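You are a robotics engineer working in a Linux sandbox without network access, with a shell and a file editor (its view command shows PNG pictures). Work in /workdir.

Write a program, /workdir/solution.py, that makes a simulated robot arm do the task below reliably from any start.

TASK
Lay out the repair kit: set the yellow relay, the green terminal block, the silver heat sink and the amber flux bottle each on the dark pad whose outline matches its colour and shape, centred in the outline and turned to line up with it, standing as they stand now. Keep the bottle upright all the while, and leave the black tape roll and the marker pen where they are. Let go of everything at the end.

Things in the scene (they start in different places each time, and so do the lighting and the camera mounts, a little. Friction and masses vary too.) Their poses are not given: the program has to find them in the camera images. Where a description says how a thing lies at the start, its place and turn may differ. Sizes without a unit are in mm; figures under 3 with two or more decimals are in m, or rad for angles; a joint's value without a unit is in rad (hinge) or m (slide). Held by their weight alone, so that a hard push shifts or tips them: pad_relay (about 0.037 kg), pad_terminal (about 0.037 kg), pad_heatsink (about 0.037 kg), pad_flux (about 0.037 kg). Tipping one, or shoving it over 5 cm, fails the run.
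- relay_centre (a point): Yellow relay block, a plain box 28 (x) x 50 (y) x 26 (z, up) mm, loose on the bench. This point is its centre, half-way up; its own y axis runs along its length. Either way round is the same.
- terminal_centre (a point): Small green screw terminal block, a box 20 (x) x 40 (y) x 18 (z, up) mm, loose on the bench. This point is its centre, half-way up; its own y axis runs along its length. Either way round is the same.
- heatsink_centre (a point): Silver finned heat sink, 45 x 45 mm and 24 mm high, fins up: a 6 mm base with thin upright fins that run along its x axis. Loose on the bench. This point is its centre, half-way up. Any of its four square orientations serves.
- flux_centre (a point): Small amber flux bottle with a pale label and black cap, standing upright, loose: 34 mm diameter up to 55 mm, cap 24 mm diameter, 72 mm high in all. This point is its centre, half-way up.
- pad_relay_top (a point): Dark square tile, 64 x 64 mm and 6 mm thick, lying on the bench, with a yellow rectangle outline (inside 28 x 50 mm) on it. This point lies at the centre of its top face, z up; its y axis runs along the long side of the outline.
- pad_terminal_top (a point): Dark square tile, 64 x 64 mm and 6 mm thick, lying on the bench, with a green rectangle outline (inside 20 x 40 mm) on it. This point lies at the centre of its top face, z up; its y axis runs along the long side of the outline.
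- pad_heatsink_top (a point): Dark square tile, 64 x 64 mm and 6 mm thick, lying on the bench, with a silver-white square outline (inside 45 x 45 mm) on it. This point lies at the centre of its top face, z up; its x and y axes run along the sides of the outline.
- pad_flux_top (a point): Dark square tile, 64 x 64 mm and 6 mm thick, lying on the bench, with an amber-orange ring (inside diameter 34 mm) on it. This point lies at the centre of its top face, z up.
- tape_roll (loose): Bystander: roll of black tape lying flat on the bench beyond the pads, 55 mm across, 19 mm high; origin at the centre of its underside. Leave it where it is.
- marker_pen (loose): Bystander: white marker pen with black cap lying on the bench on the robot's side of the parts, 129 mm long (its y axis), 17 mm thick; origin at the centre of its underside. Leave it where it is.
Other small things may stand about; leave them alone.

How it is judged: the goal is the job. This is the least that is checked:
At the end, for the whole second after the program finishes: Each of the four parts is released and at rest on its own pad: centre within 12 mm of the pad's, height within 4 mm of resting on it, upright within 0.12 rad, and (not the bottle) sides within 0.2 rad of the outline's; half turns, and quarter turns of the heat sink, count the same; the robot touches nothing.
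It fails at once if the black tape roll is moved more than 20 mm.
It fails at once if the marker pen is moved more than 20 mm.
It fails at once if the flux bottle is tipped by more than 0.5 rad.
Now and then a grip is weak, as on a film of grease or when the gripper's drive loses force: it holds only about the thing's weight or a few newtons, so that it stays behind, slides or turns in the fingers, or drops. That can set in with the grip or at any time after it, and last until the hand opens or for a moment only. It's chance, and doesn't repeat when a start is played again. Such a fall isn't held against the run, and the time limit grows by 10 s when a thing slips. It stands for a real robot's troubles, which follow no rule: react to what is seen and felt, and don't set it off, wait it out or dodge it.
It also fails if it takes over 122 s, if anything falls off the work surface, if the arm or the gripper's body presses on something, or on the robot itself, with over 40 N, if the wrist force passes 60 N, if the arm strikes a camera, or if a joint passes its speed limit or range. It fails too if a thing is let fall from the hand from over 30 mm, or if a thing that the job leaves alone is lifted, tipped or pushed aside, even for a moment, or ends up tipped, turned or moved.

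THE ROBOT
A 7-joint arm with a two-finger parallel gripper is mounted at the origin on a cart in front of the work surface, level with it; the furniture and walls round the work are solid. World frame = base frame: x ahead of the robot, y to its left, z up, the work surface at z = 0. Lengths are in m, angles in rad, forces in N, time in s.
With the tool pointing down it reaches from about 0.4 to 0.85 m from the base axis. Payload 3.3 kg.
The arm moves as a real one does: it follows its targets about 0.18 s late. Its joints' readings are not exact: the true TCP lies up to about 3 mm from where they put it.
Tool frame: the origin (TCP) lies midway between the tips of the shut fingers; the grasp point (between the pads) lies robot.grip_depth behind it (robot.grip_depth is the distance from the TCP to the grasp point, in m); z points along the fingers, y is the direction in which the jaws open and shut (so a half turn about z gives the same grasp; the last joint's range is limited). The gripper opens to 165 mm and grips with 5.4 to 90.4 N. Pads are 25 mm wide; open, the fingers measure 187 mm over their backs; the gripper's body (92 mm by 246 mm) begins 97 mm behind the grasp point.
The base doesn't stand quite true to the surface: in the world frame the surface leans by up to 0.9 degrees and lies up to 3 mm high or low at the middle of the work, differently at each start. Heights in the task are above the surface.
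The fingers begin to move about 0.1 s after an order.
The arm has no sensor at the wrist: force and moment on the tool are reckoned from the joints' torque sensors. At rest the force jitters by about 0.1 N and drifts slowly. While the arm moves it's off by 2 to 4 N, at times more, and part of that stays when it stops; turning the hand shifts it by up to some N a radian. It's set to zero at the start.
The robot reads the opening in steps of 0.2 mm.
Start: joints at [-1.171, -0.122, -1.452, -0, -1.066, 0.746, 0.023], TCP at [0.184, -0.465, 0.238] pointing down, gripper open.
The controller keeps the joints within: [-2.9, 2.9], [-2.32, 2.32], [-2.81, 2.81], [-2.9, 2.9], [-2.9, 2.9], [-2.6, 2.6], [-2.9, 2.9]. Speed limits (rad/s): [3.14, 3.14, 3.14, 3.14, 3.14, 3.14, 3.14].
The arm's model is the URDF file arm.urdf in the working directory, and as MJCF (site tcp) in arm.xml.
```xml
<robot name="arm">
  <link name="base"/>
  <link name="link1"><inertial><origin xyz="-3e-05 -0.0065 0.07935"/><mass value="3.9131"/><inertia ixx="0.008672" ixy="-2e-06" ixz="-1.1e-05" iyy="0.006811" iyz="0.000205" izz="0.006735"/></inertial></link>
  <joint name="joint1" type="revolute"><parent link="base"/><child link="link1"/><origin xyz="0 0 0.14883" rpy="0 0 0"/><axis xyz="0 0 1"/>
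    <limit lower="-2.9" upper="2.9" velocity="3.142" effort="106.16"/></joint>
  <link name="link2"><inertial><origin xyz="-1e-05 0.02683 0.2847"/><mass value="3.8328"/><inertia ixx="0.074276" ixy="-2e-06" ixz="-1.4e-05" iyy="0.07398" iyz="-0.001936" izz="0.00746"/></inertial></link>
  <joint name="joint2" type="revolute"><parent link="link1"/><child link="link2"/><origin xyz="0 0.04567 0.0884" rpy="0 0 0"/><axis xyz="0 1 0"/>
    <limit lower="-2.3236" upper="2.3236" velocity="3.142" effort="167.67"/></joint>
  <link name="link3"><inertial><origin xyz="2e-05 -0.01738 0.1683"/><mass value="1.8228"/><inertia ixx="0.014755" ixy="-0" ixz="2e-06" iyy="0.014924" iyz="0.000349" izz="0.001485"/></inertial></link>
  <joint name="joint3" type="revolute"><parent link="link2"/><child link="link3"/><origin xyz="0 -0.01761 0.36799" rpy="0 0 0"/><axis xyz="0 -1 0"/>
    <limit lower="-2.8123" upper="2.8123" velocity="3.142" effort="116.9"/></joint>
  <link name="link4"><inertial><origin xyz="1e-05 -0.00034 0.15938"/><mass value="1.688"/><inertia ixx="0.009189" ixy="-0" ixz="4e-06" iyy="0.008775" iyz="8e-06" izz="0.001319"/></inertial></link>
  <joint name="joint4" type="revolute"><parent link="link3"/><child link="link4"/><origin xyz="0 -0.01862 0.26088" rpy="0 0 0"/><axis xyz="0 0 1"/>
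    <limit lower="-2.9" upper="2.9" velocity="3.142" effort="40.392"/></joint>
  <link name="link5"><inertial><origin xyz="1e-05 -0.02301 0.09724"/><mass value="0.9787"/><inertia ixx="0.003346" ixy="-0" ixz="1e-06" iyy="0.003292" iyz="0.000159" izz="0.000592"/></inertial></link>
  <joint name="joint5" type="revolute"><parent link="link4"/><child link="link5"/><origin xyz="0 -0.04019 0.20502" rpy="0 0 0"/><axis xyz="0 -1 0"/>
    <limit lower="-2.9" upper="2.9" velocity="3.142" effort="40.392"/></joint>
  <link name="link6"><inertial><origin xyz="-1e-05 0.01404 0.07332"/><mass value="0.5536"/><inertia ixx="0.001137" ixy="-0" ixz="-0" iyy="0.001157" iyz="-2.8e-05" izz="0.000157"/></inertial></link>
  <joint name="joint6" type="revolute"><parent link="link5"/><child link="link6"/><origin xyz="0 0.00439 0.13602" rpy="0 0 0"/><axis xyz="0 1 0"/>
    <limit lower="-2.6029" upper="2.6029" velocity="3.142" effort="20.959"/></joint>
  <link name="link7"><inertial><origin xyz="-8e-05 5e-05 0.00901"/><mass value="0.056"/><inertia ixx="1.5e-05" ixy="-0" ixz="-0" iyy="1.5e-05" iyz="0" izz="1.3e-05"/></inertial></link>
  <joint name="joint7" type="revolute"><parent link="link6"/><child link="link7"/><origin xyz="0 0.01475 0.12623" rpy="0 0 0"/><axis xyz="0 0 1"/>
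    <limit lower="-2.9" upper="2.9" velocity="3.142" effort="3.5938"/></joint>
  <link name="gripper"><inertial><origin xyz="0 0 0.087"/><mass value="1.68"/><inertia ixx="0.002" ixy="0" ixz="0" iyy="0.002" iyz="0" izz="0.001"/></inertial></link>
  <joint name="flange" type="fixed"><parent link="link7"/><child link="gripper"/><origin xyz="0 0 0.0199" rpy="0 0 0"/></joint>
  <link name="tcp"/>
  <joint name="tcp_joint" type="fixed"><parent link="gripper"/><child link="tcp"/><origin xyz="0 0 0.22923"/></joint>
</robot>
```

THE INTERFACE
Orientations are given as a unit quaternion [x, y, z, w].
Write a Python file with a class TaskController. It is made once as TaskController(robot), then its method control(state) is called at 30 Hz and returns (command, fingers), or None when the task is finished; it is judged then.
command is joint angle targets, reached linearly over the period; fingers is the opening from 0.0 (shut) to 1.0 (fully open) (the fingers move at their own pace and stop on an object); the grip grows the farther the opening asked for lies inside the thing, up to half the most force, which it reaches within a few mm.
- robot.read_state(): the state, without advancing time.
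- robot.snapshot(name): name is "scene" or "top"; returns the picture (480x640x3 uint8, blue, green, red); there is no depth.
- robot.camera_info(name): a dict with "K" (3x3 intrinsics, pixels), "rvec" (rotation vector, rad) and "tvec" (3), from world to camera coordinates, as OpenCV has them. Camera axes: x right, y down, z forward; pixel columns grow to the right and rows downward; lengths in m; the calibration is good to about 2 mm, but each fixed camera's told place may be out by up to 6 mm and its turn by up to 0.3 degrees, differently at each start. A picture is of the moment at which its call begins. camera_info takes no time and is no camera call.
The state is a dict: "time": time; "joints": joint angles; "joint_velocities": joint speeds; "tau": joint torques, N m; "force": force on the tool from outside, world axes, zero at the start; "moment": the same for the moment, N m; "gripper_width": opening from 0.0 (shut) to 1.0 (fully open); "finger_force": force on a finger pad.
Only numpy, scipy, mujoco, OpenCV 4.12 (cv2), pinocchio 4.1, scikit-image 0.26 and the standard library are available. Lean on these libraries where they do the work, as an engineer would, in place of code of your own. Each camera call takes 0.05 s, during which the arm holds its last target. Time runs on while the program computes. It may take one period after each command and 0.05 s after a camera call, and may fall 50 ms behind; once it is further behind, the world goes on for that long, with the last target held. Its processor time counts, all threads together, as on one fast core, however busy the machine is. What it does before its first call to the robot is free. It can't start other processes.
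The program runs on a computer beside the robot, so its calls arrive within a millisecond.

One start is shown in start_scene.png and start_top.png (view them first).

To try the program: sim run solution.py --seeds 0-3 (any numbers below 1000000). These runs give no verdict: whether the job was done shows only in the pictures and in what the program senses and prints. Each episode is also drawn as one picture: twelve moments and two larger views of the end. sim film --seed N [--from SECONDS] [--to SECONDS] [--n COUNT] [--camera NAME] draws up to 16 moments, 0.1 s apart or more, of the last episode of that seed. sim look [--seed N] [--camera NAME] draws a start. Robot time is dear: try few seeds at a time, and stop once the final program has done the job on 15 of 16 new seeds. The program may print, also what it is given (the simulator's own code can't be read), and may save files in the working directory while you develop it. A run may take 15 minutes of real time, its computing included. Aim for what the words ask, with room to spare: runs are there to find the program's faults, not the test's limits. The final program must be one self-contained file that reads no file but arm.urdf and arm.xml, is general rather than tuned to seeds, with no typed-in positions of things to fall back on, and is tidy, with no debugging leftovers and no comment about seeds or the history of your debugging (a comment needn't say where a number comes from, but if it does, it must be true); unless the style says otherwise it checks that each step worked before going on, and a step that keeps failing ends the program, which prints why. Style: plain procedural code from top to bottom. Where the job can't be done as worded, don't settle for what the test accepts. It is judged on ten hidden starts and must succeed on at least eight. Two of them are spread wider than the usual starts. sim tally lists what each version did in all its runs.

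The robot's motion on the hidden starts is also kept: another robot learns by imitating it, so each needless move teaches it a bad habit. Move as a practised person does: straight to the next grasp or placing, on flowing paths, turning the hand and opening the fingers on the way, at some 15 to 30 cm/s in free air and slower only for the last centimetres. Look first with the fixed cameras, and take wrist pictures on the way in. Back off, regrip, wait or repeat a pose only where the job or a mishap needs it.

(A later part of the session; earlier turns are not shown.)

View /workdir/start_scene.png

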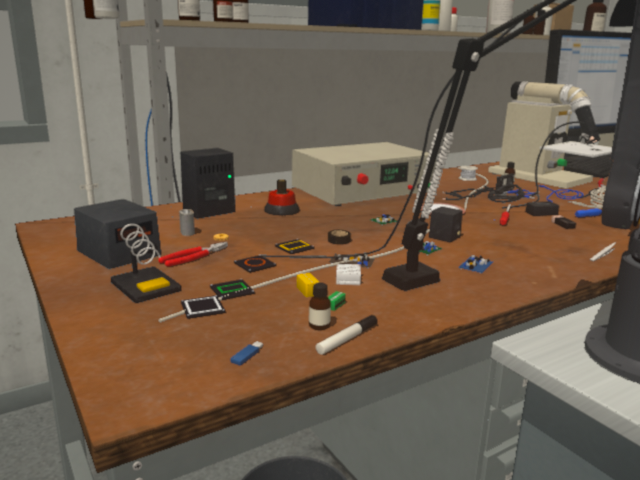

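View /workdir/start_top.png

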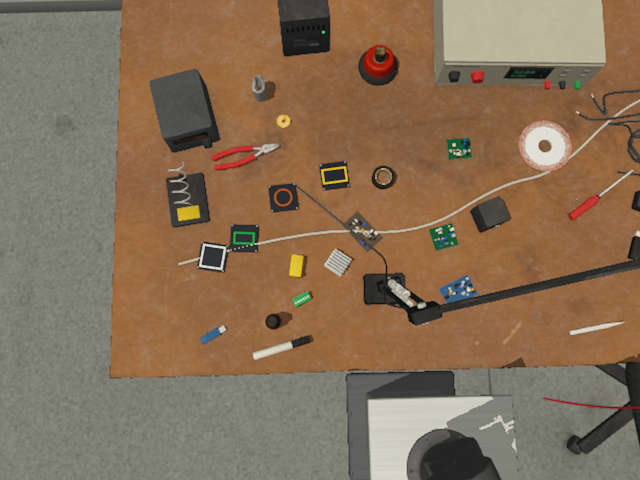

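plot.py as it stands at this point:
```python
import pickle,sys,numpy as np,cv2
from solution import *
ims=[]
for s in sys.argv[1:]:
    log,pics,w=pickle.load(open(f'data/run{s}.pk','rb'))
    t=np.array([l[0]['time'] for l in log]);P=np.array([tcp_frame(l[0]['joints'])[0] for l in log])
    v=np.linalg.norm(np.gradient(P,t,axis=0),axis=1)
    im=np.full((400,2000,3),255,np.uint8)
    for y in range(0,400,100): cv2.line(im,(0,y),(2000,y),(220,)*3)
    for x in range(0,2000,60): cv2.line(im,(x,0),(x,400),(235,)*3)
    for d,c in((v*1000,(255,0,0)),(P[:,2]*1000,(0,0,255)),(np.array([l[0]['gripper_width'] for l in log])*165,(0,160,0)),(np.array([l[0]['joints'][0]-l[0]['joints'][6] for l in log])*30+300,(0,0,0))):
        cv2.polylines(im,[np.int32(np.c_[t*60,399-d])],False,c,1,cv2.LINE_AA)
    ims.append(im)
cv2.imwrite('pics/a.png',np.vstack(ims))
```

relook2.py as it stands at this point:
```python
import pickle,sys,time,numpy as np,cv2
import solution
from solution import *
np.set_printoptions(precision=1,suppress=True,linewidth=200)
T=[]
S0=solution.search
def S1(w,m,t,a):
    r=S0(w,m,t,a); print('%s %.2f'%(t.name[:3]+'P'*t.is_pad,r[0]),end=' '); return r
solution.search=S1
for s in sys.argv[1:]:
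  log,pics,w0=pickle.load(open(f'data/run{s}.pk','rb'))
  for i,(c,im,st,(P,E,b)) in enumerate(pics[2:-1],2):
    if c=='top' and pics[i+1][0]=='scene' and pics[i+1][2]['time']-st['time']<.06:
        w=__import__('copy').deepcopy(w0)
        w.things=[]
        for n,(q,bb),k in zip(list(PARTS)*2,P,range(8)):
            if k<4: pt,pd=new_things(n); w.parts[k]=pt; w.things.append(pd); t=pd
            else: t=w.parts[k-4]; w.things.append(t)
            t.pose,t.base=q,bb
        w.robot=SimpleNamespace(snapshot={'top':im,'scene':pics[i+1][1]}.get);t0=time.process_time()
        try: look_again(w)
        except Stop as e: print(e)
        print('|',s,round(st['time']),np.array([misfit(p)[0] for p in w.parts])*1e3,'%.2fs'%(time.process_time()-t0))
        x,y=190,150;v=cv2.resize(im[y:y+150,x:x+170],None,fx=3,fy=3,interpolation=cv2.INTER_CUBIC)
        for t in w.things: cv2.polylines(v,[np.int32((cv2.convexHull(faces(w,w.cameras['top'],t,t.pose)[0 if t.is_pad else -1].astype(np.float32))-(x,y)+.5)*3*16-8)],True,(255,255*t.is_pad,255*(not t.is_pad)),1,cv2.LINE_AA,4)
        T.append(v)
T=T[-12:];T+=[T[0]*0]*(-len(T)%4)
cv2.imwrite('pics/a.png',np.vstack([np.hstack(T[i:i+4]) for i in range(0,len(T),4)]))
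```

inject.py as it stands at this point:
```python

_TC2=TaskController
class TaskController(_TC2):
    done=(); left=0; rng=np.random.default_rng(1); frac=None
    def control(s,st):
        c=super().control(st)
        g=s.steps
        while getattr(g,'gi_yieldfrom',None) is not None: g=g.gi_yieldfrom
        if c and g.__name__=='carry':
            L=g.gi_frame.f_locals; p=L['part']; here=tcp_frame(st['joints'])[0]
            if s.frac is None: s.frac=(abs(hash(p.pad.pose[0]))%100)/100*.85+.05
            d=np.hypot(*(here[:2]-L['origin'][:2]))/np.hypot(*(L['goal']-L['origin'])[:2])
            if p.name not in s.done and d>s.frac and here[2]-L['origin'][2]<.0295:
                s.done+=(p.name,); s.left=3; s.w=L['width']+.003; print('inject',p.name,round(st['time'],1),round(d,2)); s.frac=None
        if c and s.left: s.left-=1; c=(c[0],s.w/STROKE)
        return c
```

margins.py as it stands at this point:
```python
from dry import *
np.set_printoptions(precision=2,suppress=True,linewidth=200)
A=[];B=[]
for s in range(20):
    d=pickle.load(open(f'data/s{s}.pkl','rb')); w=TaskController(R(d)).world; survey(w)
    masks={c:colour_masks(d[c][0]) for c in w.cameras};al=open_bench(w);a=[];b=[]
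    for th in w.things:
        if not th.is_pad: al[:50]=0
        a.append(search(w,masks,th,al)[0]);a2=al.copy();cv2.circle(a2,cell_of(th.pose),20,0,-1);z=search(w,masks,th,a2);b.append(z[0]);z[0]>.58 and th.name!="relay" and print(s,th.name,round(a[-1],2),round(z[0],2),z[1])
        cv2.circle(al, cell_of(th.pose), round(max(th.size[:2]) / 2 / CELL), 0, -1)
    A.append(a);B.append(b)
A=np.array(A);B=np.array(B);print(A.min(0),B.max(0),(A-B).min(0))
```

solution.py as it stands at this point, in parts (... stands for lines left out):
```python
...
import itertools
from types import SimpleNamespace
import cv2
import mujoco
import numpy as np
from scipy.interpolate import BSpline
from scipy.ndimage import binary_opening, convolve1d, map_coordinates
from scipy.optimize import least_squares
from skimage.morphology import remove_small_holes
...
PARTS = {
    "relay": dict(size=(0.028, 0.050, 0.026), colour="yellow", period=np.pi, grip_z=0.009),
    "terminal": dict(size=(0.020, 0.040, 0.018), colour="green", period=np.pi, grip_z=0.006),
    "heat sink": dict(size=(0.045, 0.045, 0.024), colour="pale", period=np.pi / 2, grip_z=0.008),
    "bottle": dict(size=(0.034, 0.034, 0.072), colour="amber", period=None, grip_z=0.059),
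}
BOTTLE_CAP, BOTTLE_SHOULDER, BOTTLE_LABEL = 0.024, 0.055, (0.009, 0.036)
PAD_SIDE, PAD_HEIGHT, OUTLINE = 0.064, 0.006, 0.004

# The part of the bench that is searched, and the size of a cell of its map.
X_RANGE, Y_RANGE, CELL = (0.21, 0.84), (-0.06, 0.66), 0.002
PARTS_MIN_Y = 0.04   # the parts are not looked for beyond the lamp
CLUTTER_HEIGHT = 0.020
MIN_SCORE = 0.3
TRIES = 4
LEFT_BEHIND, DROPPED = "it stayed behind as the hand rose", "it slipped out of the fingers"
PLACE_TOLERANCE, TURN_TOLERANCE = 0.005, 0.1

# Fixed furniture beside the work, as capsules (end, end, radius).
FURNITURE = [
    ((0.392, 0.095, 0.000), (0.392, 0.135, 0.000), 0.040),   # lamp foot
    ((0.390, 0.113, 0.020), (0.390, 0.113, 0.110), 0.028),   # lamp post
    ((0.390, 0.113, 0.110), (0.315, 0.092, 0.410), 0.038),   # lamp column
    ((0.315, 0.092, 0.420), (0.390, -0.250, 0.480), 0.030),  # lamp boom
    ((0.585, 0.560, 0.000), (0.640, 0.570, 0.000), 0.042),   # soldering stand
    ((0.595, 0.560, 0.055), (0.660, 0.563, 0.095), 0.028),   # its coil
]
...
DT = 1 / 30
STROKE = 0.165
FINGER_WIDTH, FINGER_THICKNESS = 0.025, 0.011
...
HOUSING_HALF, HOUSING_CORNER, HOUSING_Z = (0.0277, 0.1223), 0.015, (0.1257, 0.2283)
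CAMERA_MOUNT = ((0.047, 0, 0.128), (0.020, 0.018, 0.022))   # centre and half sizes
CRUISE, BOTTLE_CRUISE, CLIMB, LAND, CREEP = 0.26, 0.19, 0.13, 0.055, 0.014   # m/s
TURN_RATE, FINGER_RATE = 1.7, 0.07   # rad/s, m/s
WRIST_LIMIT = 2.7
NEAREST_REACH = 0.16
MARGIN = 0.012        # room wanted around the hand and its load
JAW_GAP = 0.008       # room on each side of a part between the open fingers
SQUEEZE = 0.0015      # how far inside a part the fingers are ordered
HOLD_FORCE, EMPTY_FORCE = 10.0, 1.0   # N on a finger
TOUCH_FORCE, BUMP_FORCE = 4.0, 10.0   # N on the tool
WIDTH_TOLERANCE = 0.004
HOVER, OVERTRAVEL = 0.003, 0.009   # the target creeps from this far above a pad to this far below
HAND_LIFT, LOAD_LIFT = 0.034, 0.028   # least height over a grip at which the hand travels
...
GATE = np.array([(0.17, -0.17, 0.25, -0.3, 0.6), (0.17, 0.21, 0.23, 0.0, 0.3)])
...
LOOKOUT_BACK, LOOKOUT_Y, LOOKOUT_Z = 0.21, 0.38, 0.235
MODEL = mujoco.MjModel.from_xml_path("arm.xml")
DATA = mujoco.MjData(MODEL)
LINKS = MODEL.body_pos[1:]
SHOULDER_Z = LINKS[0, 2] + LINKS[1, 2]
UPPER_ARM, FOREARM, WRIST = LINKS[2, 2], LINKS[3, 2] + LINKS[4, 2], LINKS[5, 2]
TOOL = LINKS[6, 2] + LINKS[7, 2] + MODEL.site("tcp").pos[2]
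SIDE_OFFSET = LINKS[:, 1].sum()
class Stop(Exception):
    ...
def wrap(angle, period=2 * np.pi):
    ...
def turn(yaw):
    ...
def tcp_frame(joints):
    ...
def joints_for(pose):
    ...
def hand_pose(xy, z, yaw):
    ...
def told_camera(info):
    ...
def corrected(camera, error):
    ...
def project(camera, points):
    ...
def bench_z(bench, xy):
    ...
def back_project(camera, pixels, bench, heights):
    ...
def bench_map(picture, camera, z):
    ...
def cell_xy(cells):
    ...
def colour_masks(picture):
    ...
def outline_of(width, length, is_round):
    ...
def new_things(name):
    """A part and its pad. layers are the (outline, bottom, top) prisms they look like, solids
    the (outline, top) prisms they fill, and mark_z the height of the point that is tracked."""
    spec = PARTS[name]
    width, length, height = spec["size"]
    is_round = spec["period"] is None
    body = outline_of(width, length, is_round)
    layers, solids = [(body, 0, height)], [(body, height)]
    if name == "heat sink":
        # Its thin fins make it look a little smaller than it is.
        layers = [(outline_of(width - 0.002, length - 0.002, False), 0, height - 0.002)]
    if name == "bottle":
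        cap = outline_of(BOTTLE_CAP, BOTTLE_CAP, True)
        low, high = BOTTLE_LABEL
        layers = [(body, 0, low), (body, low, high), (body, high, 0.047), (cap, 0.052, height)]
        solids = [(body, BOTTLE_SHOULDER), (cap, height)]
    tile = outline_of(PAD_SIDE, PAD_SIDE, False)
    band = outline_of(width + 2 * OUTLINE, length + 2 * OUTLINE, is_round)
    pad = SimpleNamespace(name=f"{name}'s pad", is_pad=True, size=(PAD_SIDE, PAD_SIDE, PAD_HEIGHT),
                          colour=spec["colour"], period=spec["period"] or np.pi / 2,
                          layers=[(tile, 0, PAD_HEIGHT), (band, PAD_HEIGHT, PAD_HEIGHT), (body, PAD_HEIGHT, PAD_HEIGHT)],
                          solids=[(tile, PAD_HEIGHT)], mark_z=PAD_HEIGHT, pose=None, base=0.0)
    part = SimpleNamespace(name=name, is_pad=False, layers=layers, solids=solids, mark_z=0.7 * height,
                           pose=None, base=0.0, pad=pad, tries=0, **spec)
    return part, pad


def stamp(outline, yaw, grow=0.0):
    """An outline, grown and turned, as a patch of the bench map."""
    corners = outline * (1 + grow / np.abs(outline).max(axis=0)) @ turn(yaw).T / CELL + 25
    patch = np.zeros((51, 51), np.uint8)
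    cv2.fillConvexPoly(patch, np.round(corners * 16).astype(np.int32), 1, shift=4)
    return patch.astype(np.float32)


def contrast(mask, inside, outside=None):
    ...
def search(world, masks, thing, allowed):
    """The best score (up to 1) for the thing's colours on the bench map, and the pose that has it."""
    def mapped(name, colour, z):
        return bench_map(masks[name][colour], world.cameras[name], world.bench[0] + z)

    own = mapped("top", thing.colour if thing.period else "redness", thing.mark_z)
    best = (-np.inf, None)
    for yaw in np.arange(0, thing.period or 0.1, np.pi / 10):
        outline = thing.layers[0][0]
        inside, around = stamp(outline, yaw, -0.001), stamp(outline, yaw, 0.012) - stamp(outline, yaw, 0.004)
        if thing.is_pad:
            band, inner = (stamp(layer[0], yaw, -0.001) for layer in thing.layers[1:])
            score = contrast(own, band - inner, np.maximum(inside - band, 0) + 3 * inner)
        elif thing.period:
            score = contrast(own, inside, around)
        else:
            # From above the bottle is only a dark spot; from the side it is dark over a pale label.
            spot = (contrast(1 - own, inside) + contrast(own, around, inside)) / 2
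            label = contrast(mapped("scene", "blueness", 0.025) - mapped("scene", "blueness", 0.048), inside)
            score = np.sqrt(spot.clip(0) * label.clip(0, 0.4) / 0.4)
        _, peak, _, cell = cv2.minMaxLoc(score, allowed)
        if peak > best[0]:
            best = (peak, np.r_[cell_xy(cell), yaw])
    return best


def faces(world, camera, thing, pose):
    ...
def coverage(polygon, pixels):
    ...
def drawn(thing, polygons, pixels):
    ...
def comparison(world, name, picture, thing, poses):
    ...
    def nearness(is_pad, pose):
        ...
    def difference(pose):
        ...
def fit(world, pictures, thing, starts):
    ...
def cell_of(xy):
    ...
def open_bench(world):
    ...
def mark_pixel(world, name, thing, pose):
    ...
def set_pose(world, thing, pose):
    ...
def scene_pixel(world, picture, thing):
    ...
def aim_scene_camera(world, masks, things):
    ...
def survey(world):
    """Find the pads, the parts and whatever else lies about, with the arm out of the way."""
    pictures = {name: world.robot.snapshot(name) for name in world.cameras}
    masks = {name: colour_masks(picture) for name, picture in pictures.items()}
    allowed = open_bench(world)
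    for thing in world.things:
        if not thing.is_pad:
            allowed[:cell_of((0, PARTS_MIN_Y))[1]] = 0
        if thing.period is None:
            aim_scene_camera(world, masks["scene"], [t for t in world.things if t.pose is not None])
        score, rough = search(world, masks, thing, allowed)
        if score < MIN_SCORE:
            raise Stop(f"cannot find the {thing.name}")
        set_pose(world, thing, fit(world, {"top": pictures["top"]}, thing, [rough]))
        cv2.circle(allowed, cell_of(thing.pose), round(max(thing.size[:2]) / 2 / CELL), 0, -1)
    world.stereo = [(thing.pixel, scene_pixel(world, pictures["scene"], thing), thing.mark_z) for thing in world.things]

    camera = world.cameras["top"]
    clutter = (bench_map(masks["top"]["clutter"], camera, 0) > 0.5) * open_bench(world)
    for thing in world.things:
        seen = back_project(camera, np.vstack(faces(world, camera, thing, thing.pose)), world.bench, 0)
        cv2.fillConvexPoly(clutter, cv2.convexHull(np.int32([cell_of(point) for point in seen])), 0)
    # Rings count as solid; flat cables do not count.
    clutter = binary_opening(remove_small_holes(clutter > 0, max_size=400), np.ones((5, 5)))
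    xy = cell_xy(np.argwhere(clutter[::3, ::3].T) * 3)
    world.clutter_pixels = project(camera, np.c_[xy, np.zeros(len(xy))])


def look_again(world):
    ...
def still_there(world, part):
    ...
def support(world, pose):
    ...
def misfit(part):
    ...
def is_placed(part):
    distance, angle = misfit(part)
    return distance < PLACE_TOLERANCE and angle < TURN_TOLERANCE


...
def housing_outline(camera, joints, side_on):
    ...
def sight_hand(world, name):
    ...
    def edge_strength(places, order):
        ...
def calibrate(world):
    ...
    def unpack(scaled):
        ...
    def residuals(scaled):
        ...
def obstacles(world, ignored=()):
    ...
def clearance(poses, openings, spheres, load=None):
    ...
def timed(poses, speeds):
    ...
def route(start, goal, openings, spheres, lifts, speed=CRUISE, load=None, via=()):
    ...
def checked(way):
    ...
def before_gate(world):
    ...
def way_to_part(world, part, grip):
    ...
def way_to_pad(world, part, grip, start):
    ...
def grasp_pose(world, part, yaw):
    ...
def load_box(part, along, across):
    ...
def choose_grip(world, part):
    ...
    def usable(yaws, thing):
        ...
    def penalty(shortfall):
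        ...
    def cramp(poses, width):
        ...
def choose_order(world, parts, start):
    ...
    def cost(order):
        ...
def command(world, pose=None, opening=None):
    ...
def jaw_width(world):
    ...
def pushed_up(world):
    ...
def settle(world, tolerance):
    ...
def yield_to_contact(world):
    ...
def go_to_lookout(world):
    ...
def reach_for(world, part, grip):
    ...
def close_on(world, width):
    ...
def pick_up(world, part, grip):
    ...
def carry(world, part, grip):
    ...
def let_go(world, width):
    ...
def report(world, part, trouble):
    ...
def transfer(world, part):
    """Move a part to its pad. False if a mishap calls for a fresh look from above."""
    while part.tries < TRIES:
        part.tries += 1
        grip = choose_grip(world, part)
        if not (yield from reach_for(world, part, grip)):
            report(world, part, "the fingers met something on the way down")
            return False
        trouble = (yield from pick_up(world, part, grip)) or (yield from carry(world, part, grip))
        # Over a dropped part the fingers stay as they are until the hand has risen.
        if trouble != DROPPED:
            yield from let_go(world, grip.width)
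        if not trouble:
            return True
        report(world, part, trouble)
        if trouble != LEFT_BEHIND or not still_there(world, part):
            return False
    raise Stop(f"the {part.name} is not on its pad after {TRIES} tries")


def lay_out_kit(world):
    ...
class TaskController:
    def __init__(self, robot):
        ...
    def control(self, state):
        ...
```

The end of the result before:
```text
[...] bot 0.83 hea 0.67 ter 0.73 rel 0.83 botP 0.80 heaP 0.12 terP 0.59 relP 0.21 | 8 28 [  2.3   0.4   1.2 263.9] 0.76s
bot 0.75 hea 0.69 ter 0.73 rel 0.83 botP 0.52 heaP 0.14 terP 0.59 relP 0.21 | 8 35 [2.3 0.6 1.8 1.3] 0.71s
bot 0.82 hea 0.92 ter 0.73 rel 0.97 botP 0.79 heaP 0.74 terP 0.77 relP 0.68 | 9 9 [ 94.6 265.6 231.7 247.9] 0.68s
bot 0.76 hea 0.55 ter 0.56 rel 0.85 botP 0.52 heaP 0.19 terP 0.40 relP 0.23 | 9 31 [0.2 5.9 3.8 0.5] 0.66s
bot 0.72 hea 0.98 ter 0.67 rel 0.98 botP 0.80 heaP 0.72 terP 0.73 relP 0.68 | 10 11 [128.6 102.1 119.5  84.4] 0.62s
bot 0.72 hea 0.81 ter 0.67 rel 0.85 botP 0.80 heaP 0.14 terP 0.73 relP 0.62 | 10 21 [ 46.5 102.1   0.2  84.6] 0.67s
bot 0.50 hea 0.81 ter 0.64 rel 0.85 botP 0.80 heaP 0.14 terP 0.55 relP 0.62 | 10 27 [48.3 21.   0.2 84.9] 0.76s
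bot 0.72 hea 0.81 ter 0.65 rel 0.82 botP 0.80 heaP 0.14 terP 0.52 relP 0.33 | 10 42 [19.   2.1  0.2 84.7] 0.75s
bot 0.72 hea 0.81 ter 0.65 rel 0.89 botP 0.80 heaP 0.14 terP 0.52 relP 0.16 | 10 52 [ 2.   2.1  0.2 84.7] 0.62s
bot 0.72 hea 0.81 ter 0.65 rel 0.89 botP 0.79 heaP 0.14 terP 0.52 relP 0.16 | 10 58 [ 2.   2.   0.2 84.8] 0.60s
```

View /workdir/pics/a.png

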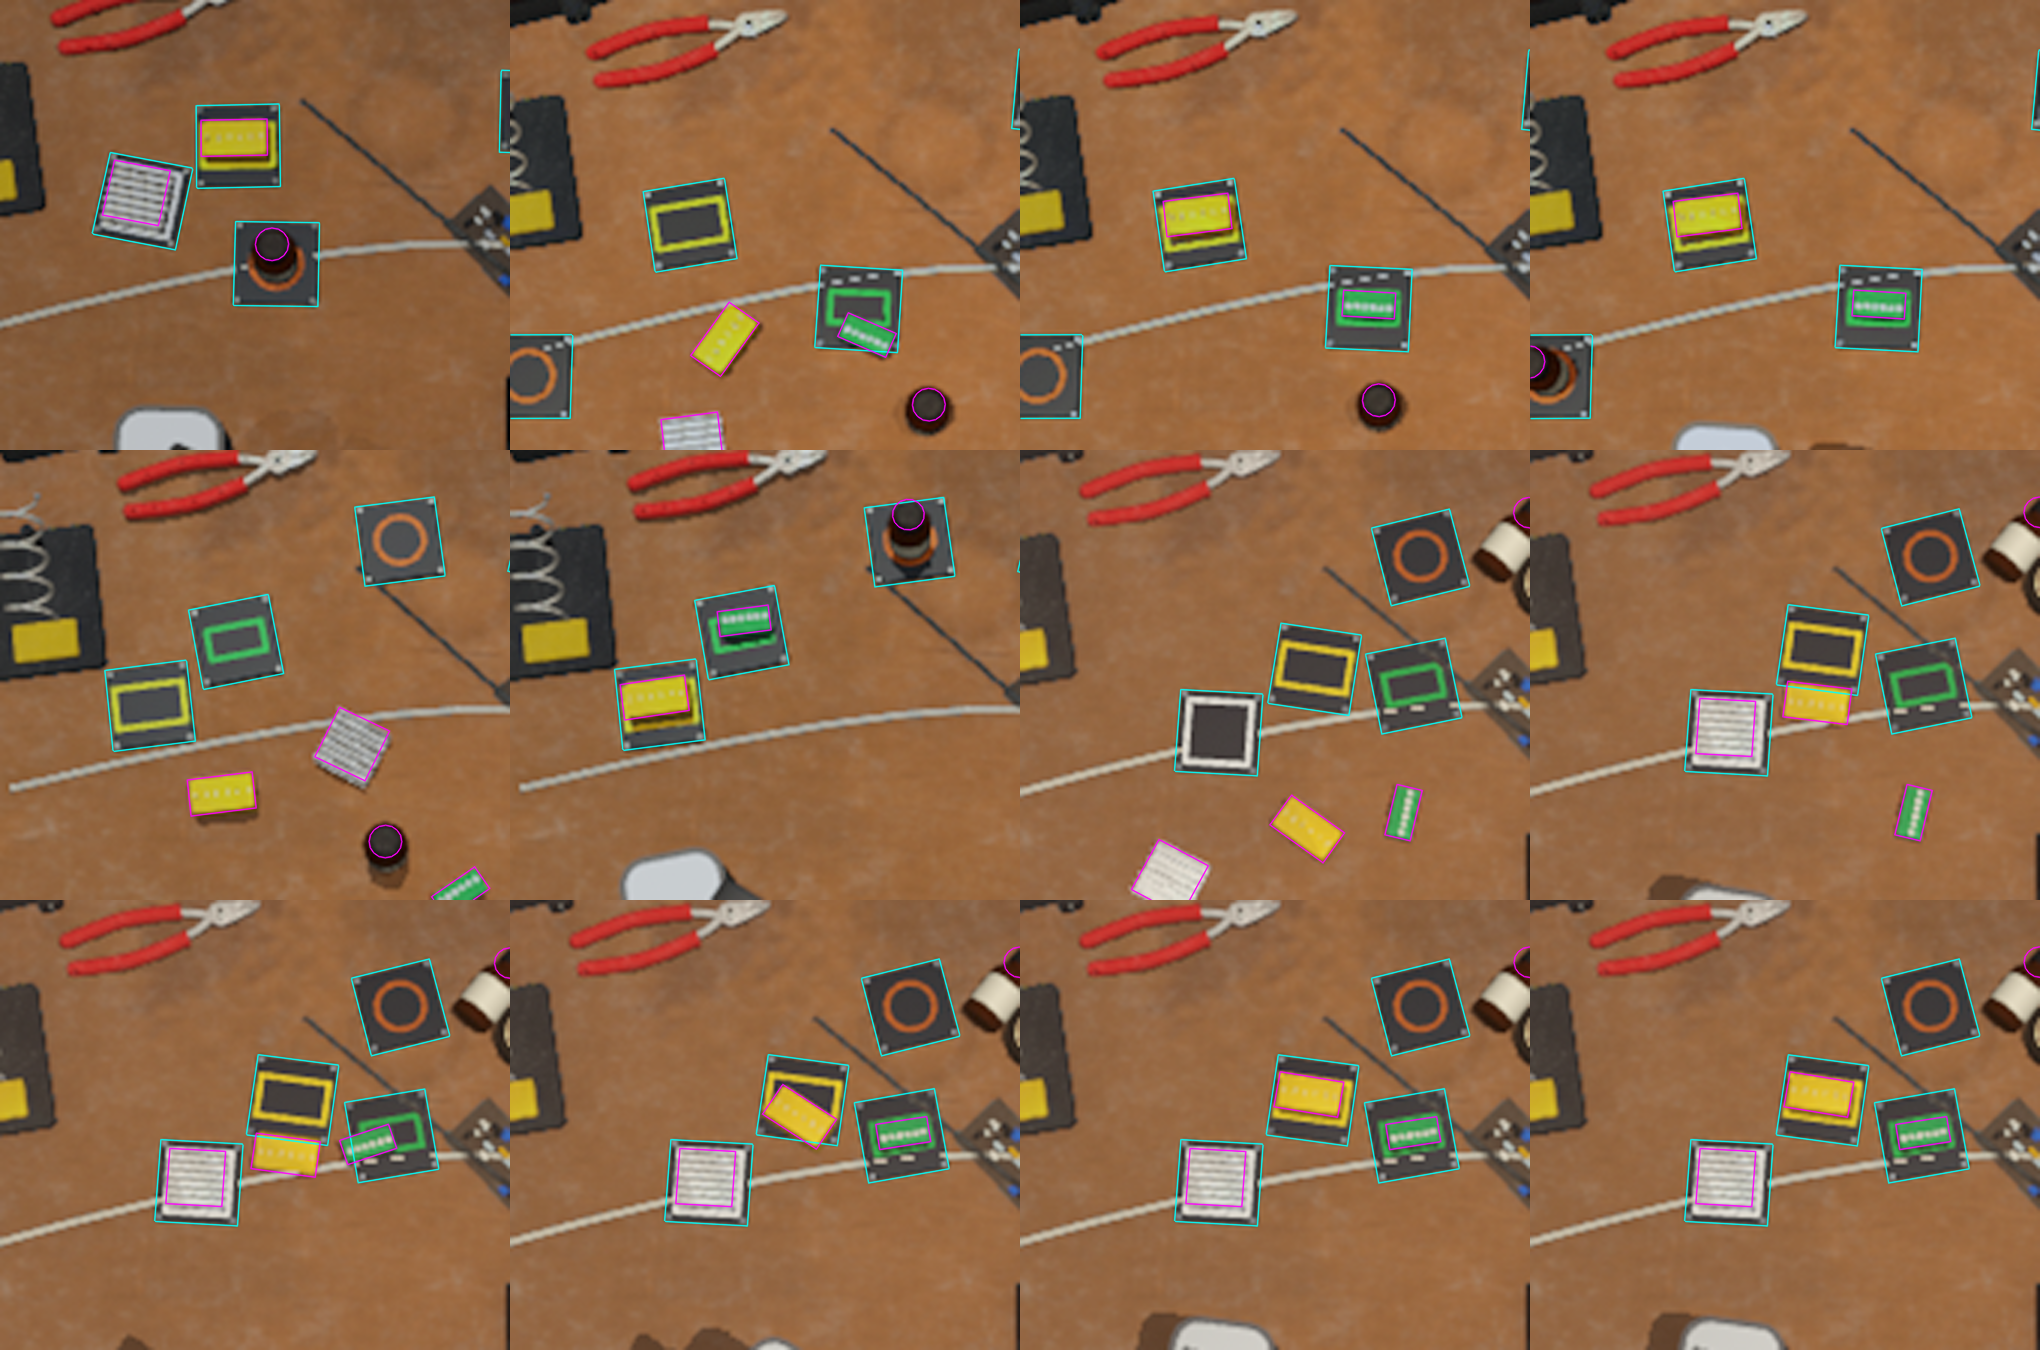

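```bash
cd /workdir; python3 - <<'E'
s=open('solution.py').read()
def rep(a,b):
    global s
    assert s.count(a)==1,(s.count(a),a)
    s=s.replace(a,b)
rep('''    def mapped(name, colour, z):
        return bench_map(masks[name][colour], world.cameras[name], world.bench[0] + z)
''','''    x, y, w, h = cv2.boundingRect(allowed)
    left, top = max(x - STAMP_REACH, 0), max(y - STAMP_REACH, 0)
    window = np.s_[top:y + h + STAMP_REACH, left:x + w + STAMP_REACH]

    def mapped(name, colour, z):
        return bench_map(masks[name][colour], world.cameras[name], world.bench[0] + z)[window]
''')
rep("cv2.minMaxLoc(score, allowed)","cv2.minMaxLoc(score, allowed[window])")
rep("np.r_[cell_xy(cell), yaw]","np.r_[cell_xy(np.add(cell, (left, top))), yaw]")
rep("/ CELL + 25\n    patch = np.zeros((51, 51), np.uint8)","/ CELL + STAMP_REACH\n    patch = np.zeros((2 * STAMP_REACH + 1,) * 2, np.uint8)")
rep("PARTS_MIN_Y =","STAMP_REACH = 25     # cells\nPARTS_MIN_Y =")
rep('''label = contrast(mapped("scene", "blueness", 0.025) - mapped("scene", "blueness", 0.048), inside)''','''label = contrast(mapped("scene", "blueness", 0.023) - mapped("scene", "blueness", 0.037), inside)''')
rep("PLACE_TOLERANCE, TURN_TOLERANCE = 0.005, 0.1","""# A part seen further out than this is moved again. One that fell into place has only the
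# cameras to vouch for it, so it must be seen closer to the middle than one that was set down.
SET_DOWN_TOLERANCE, FALLEN_TOLERANCE, TURN_TOLERANCE = 0.007, 0.004, 0.1""")
rep("distance < PLACE_TOLERANCE and","distance < (SET_DOWN_TOLERANCE if part.set_down else FALLEN_TOLERANCE) and")
rep("tries=0, **spec","tries=0, set_down=False, **spec")
rep("        # Over a dropped part","        part.set_down = not trouble\n        # Over a dropped part")
open('solution.py','w').write(s)
E
export OMP_NUM_THREADS=1; sed -i "s/r\[0\]),end=' ')/r[0]),((r[1]-t.pad.pose)[:2]*1e3).round() if t.name=='bottle' else '',end=' ')/" relook2.py; python3 margins.py; python3 relook2.py 0 1 2 3 4 5 6 7 8 9 10 | sed 's/hea .*|/|/'
```

```text
11 bottle 0.81 0.64 [0.45 0.43 0.  ]
[0.65 0.73 0.65 0.75 0.94 0.62 0.86 0.73] [0.24 0.3  0.41 0.4  0.61 0.18 0.48 0.64] [0.46 0.46 0.29 0.36 0.35 0.49 0.43 0.17]
bot 0.81 [-118.    5.] | 0 14 [145.4  76.1   1.2 115.5] 0.52s
bot 0.73 [ 1. -9.] | 0 29 [1.  1.5 1.3 2.2] 0.51s
bot 0.72 [ 3. -1.] | 1 25 [3.8 1.  3.  2.7] 0.47s
bot 0.73 [5. 5.] | 2 24 [0.6 1.  1.1 4.4] 0.62s
bot 0.71 [  5. -19.] | 2 30 [0.7 0.9 1.1 4.1] 0.65s
bot 0.71 [  5. -19.] | 2 35 [0.8 1.  1.1 4.1] 0.85s
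bot 0.71 [  5. -19.] | 2 39 [0.8 1.  1.1 4.1] 0.87s
bot 0.73 [1. 3.] | 3 22 [1.6 1.3 0.2 1.9] 0.47s
bot 0.73 [3. 0.] | 4 25 [1.9 1.1 3.1 2. ] 0.49s
bot 0.66 [ 6. -1.] | 5 24 [2.  0.2 5.5 2.4] 0.39s
bot 0.67 [ 7. -1.] | 5 31 [2.  0.2 6.1 2.4] 0.40s
bot 0.67 [ 7. -1.] | 5 38 [2.  0.2 5.5 2.4] 0.40s
bot 0.70 [5. 3.] | 6 25 [1.4 0.6 2.5 4.6] 0.46s
bot 0.66 [ 9. -5.] | 7 25 [1.  0.9 2.  1.7] 0.49s
bot 0.84 [ -40. -305.] | 8 9 [ 98.7  24.6 397.  307.9] 0.36s
bot 0.83 [ -35. -263.] | 8 28 [  2.3   0.4   1.2 263.9] 0.51s
bot 0.75 [3. 1.] | 8 35 [2.3 0.6 1.8 1.3] 0.48s
bot 0.82 [-252.    8.] | 9 9 [ 94.6 265.6 231.7 247.9] 0.44s
bot 0.75 [ 3. -1.] | 9 31 [0.2 5.9 3.8 0.5] 0.43s
bot 0.72 [ 19. -86.] | 10 11 [128.6 102.1 119.5  84.4] 0.38s
bot 0.72 [ 19. -86.] | 10 21 [ 46.5 102.1   0.2  84.6] 0.44s
bot 0.55 [ 20. -84.] | 10 27 [48.3 21.   0.2 85. ] 0.49s
bot 0.72 [ 18. -86.] | 10 42 [19.   2.1  0.2 84.7] 0.50s
bot 0.72 [ 18. -86.] | 10 52 [ 2.   2.1  0.2 84.7] 0.39s
bot 0.72 [ 18. -86.] | 10 58 [ 2.   2.   0.2 84.8] 0.36s
```

```bash
cd /workdir; sed -i 's/"blueness", 0.023/"blueness", 0.024/; s/"blueness", 0.037/"blueness", 0.040/' solution.py; OMP_NUM_THREADS=1 python3 margins.py
python3 - <<'E'
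s=open('inject.py').read()
s=s.replace("if s.frac is None: s.frac=(abs(hash(p.pad.pose[0]))%100)/100*.85+.05","if s.frac is None: s.frac={'bottle':.83,'relay':.45}.get(p.name,-1) if s.world.parts[3].pad.pose[0]>.6 else {'heat sink':.5,'terminal':.3}.get(p.name,-1)")
s=s.replace("s.left=3","s.left=9 if s.frac<0 else 2")
open('inject.py','w').write(s)
E
bash devi.sh 10-12
```

```text
11 bottle 0.81 0.67 [0.45 0.43 0.  ]
[0.65 0.73 0.65 0.75 0.94 0.62 0.86 0.73] [0.24 0.3  0.41 0.4  0.61 0.18 0.48 0.67] [0.46 0.46 0.29 0.36 0.35 0.49 0.43 0.14]
seed 10: ran (37.08 s, 1.72 s of it while the program computed)
  peaks (forces smoothed over 0.04 s; joint_speed as a share of its limit): {'wrist_N': 14.1, 'joint_speed': 0.53}
  printed:
    inject bottle 7.8 0.83
    8.1 s, bottle: it slipped out of the fingers
    inject heat sink 14.5 0.85
    inject relay 17.2 0.0
    inject terminal 21.8 0.45
    22.1 s, terminal: it slipped out of the fingers
    relay: on its pad, seen 1.9 mm off centre and 0.02 rad out of line
    terminal: on its pad, seen 2.0 mm off centre and 0.00 rad out of line
    heat sink: on its pad, seen 1.0 mm off centre and 0.02 rad out of line
    bottle: on its pad, seen 0.8 mm off centre and 0.00 rad out of line
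    LOG adb4a1 bench [ 1.7 -6.8  4.6] [[68, 64, 66, 44, 36, 50, 29], [133, 138, 137, 75, 81, 110, 81]]
seed 11: ran (25.78 s, 1.15 s of it while the program computed)
  peaks (forces smoothed over 0.04 s; joint_speed as a share of its limit): {'wrist_N': 15.93, 'joint_speed': 0.55}
  printed:
    inject bottle 8.6 1.0
    inject heat sink 12.6 0.84
    inject terminal 15.4 0.01
    inject relay 20.1 0.0
    relay: on its pad, seen 3.1 mm off centre and 0.02 rad out of line
    terminal: on its pad, seen 2.3 mm off centre and 0.00 rad out of line
    heat sink: on its pad, seen 1.9 mm off centre and 0.03 rad out of line
    bottle: on its pad, seen 2.9 mm off centre and 0.00 rad out of line
    LOG 4f6365 bench [-3.2  4.  -5.4] [[42, 46, 39, 57, 50], [122, 95, 106, 126, 80]]
seed 12: ran (30.45 s, 1.18 s of it while the program computed)
  peaks (forces smoothed over 0.04 s; joint_speed as a share of its limit): {'wrist_N': 21.0, 'joint_speed': 0.48}
  printed:
    inject terminal 5.5 0.0
    inject relay 10.0 0.0
    inject bottle 14.8 0.49
    15.1 s, bottle: it slipped out of the fingers
    inject heat sink 22.0 1.0
    relay: on its pad, seen 1.1 mm off centre and 0.00 rad out of line
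    terminal: on its pad, seen 1.4 mm off centre and 0.01 rad out of line
    heat sink: on its pad, seen 1.7 mm off centre and 0.00 rad out of line
    bottle: on its pad, seen 0.9 mm off centre and 0.00 rad out of line
    LOG 7350e3 bench [ 0.6  6.3 -7.9] [[51, 34, 37, 35, 30, 49], [132, 121, 133, 86, 118, 114]]
seed 10 drawn, picture: /workdir/pics/film_35_10.png
seed 11 drawn, picture: /workdir/pics/film_35_11.png
seed 12 drawn, picture: /workdir/pics/film_35_12.png
3 run
```

```bash
cd /workdir; sed -i 's|round(max(thing.size\[:2\]) / 2 / CELL)|round((min(thing.size[:2]) / 2 + 0.014) / CELL)|' solution.py; sed -i 's|round(max(th.size\[:2\]) / 2 / CELL)|round((min(th.size[:2]) / 2 + 0.014) / CELL)|' margins.py; OMP_NUM_THREADS=1 python3 margins.py
sed -i "s/if s.frac is None: s.frac=.*/s.frac=-1/; s/s.left=9 if/s.left=17 if/" inject.py; bash devi.sh 13-14; python3 plot.py 13 14 12
```

View /workdir/pics/a.png

```text
[0.65 0.73 0.65 0.75 0.94 0.62 0.86 0.73] [0.24 0.3  0.41 0.4  0.61 0.   0.48 0.56] [0.46 0.46 0.29 0.36 0.35 0.62 0.43 0.2 ]
seed 13: ran (48.23 s, 2.32 s of it while the program computed)
  peaks (forces smoothed over 0.04 s; joint_speed as a share of its limit): {'wrist_N': 12.61, 'joint_speed': 0.61}
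  printed:
    inject relay 6.0 0.0
    7.0 s, relay: it stayed behind as the hand rose
    inject heat sink 13.5 0.0
    14.3 s, heat sink: it slipped out of the fingers
    inject terminal 24.4 0.0
    25.2 s, terminal: it slipped out of the fingers
    inject bottle 34.8 0.0
    35.6 s, bottle: it slipped out of the fingers
    relay: on its pad, seen 0.9 mm off centre and 0.01 rad out of line
    terminal: on its pad, seen 1.1 mm off centre and 0.00 rad out of line
    heat sink: on its pad, seen 2.3 mm off centre and 0.02 rad out of line
    bottle: on its pad, seen 1.0 mm off centre and 0.00 rad out of line
    LOG a1fbd2 bench [-0.8 -5.   2.4] [[50, 50, 50, 34, 37, 48, 52, 42, 40], [108, 81, 82, 80, 75, 116, 117, 96, 99]]
seed 14: ran (50.91 s, 3.08 s of it while the program computed)
  peaks (forces smoothed over 0.04 s; joint_speed as a share of its limit): {'wrist_N': 12.59, 'joint_speed': 0.48}
  printed:
    inject relay 5.6 0.0
    6.4 s, relay: it slipped out of the fingers
    inject heat sink 15.4 0.01
    16.2 s, heat sink: it slipped out of the fingers
    21.3 s, heat sink: the fingers did not find it
    inject terminal 30.1 0.0
    30.9 s, terminal: it slipped out of the fingers
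    inject bottle 40.8 0.0
    41.6 s, bottle: it slipped out of the fingers
    47.1 s, heat sink: the fingers did not find it
    Stopped: the heat sink is not on its pad after 4 tries
    LOG ed81d3 bench [-1.5  7.3 -3.3] [[33, 34, 31, 43, 52, 41, 56, 54, 50, 40], [89, 102, 95, 87, 86, 90, 78, 82, 99, 79]]
seed 13 drawn, picture: /workdir/pics/film_37_13.png
seed 14 drawn, picture: /workdir/pics/film_37_14.png
2 run
```

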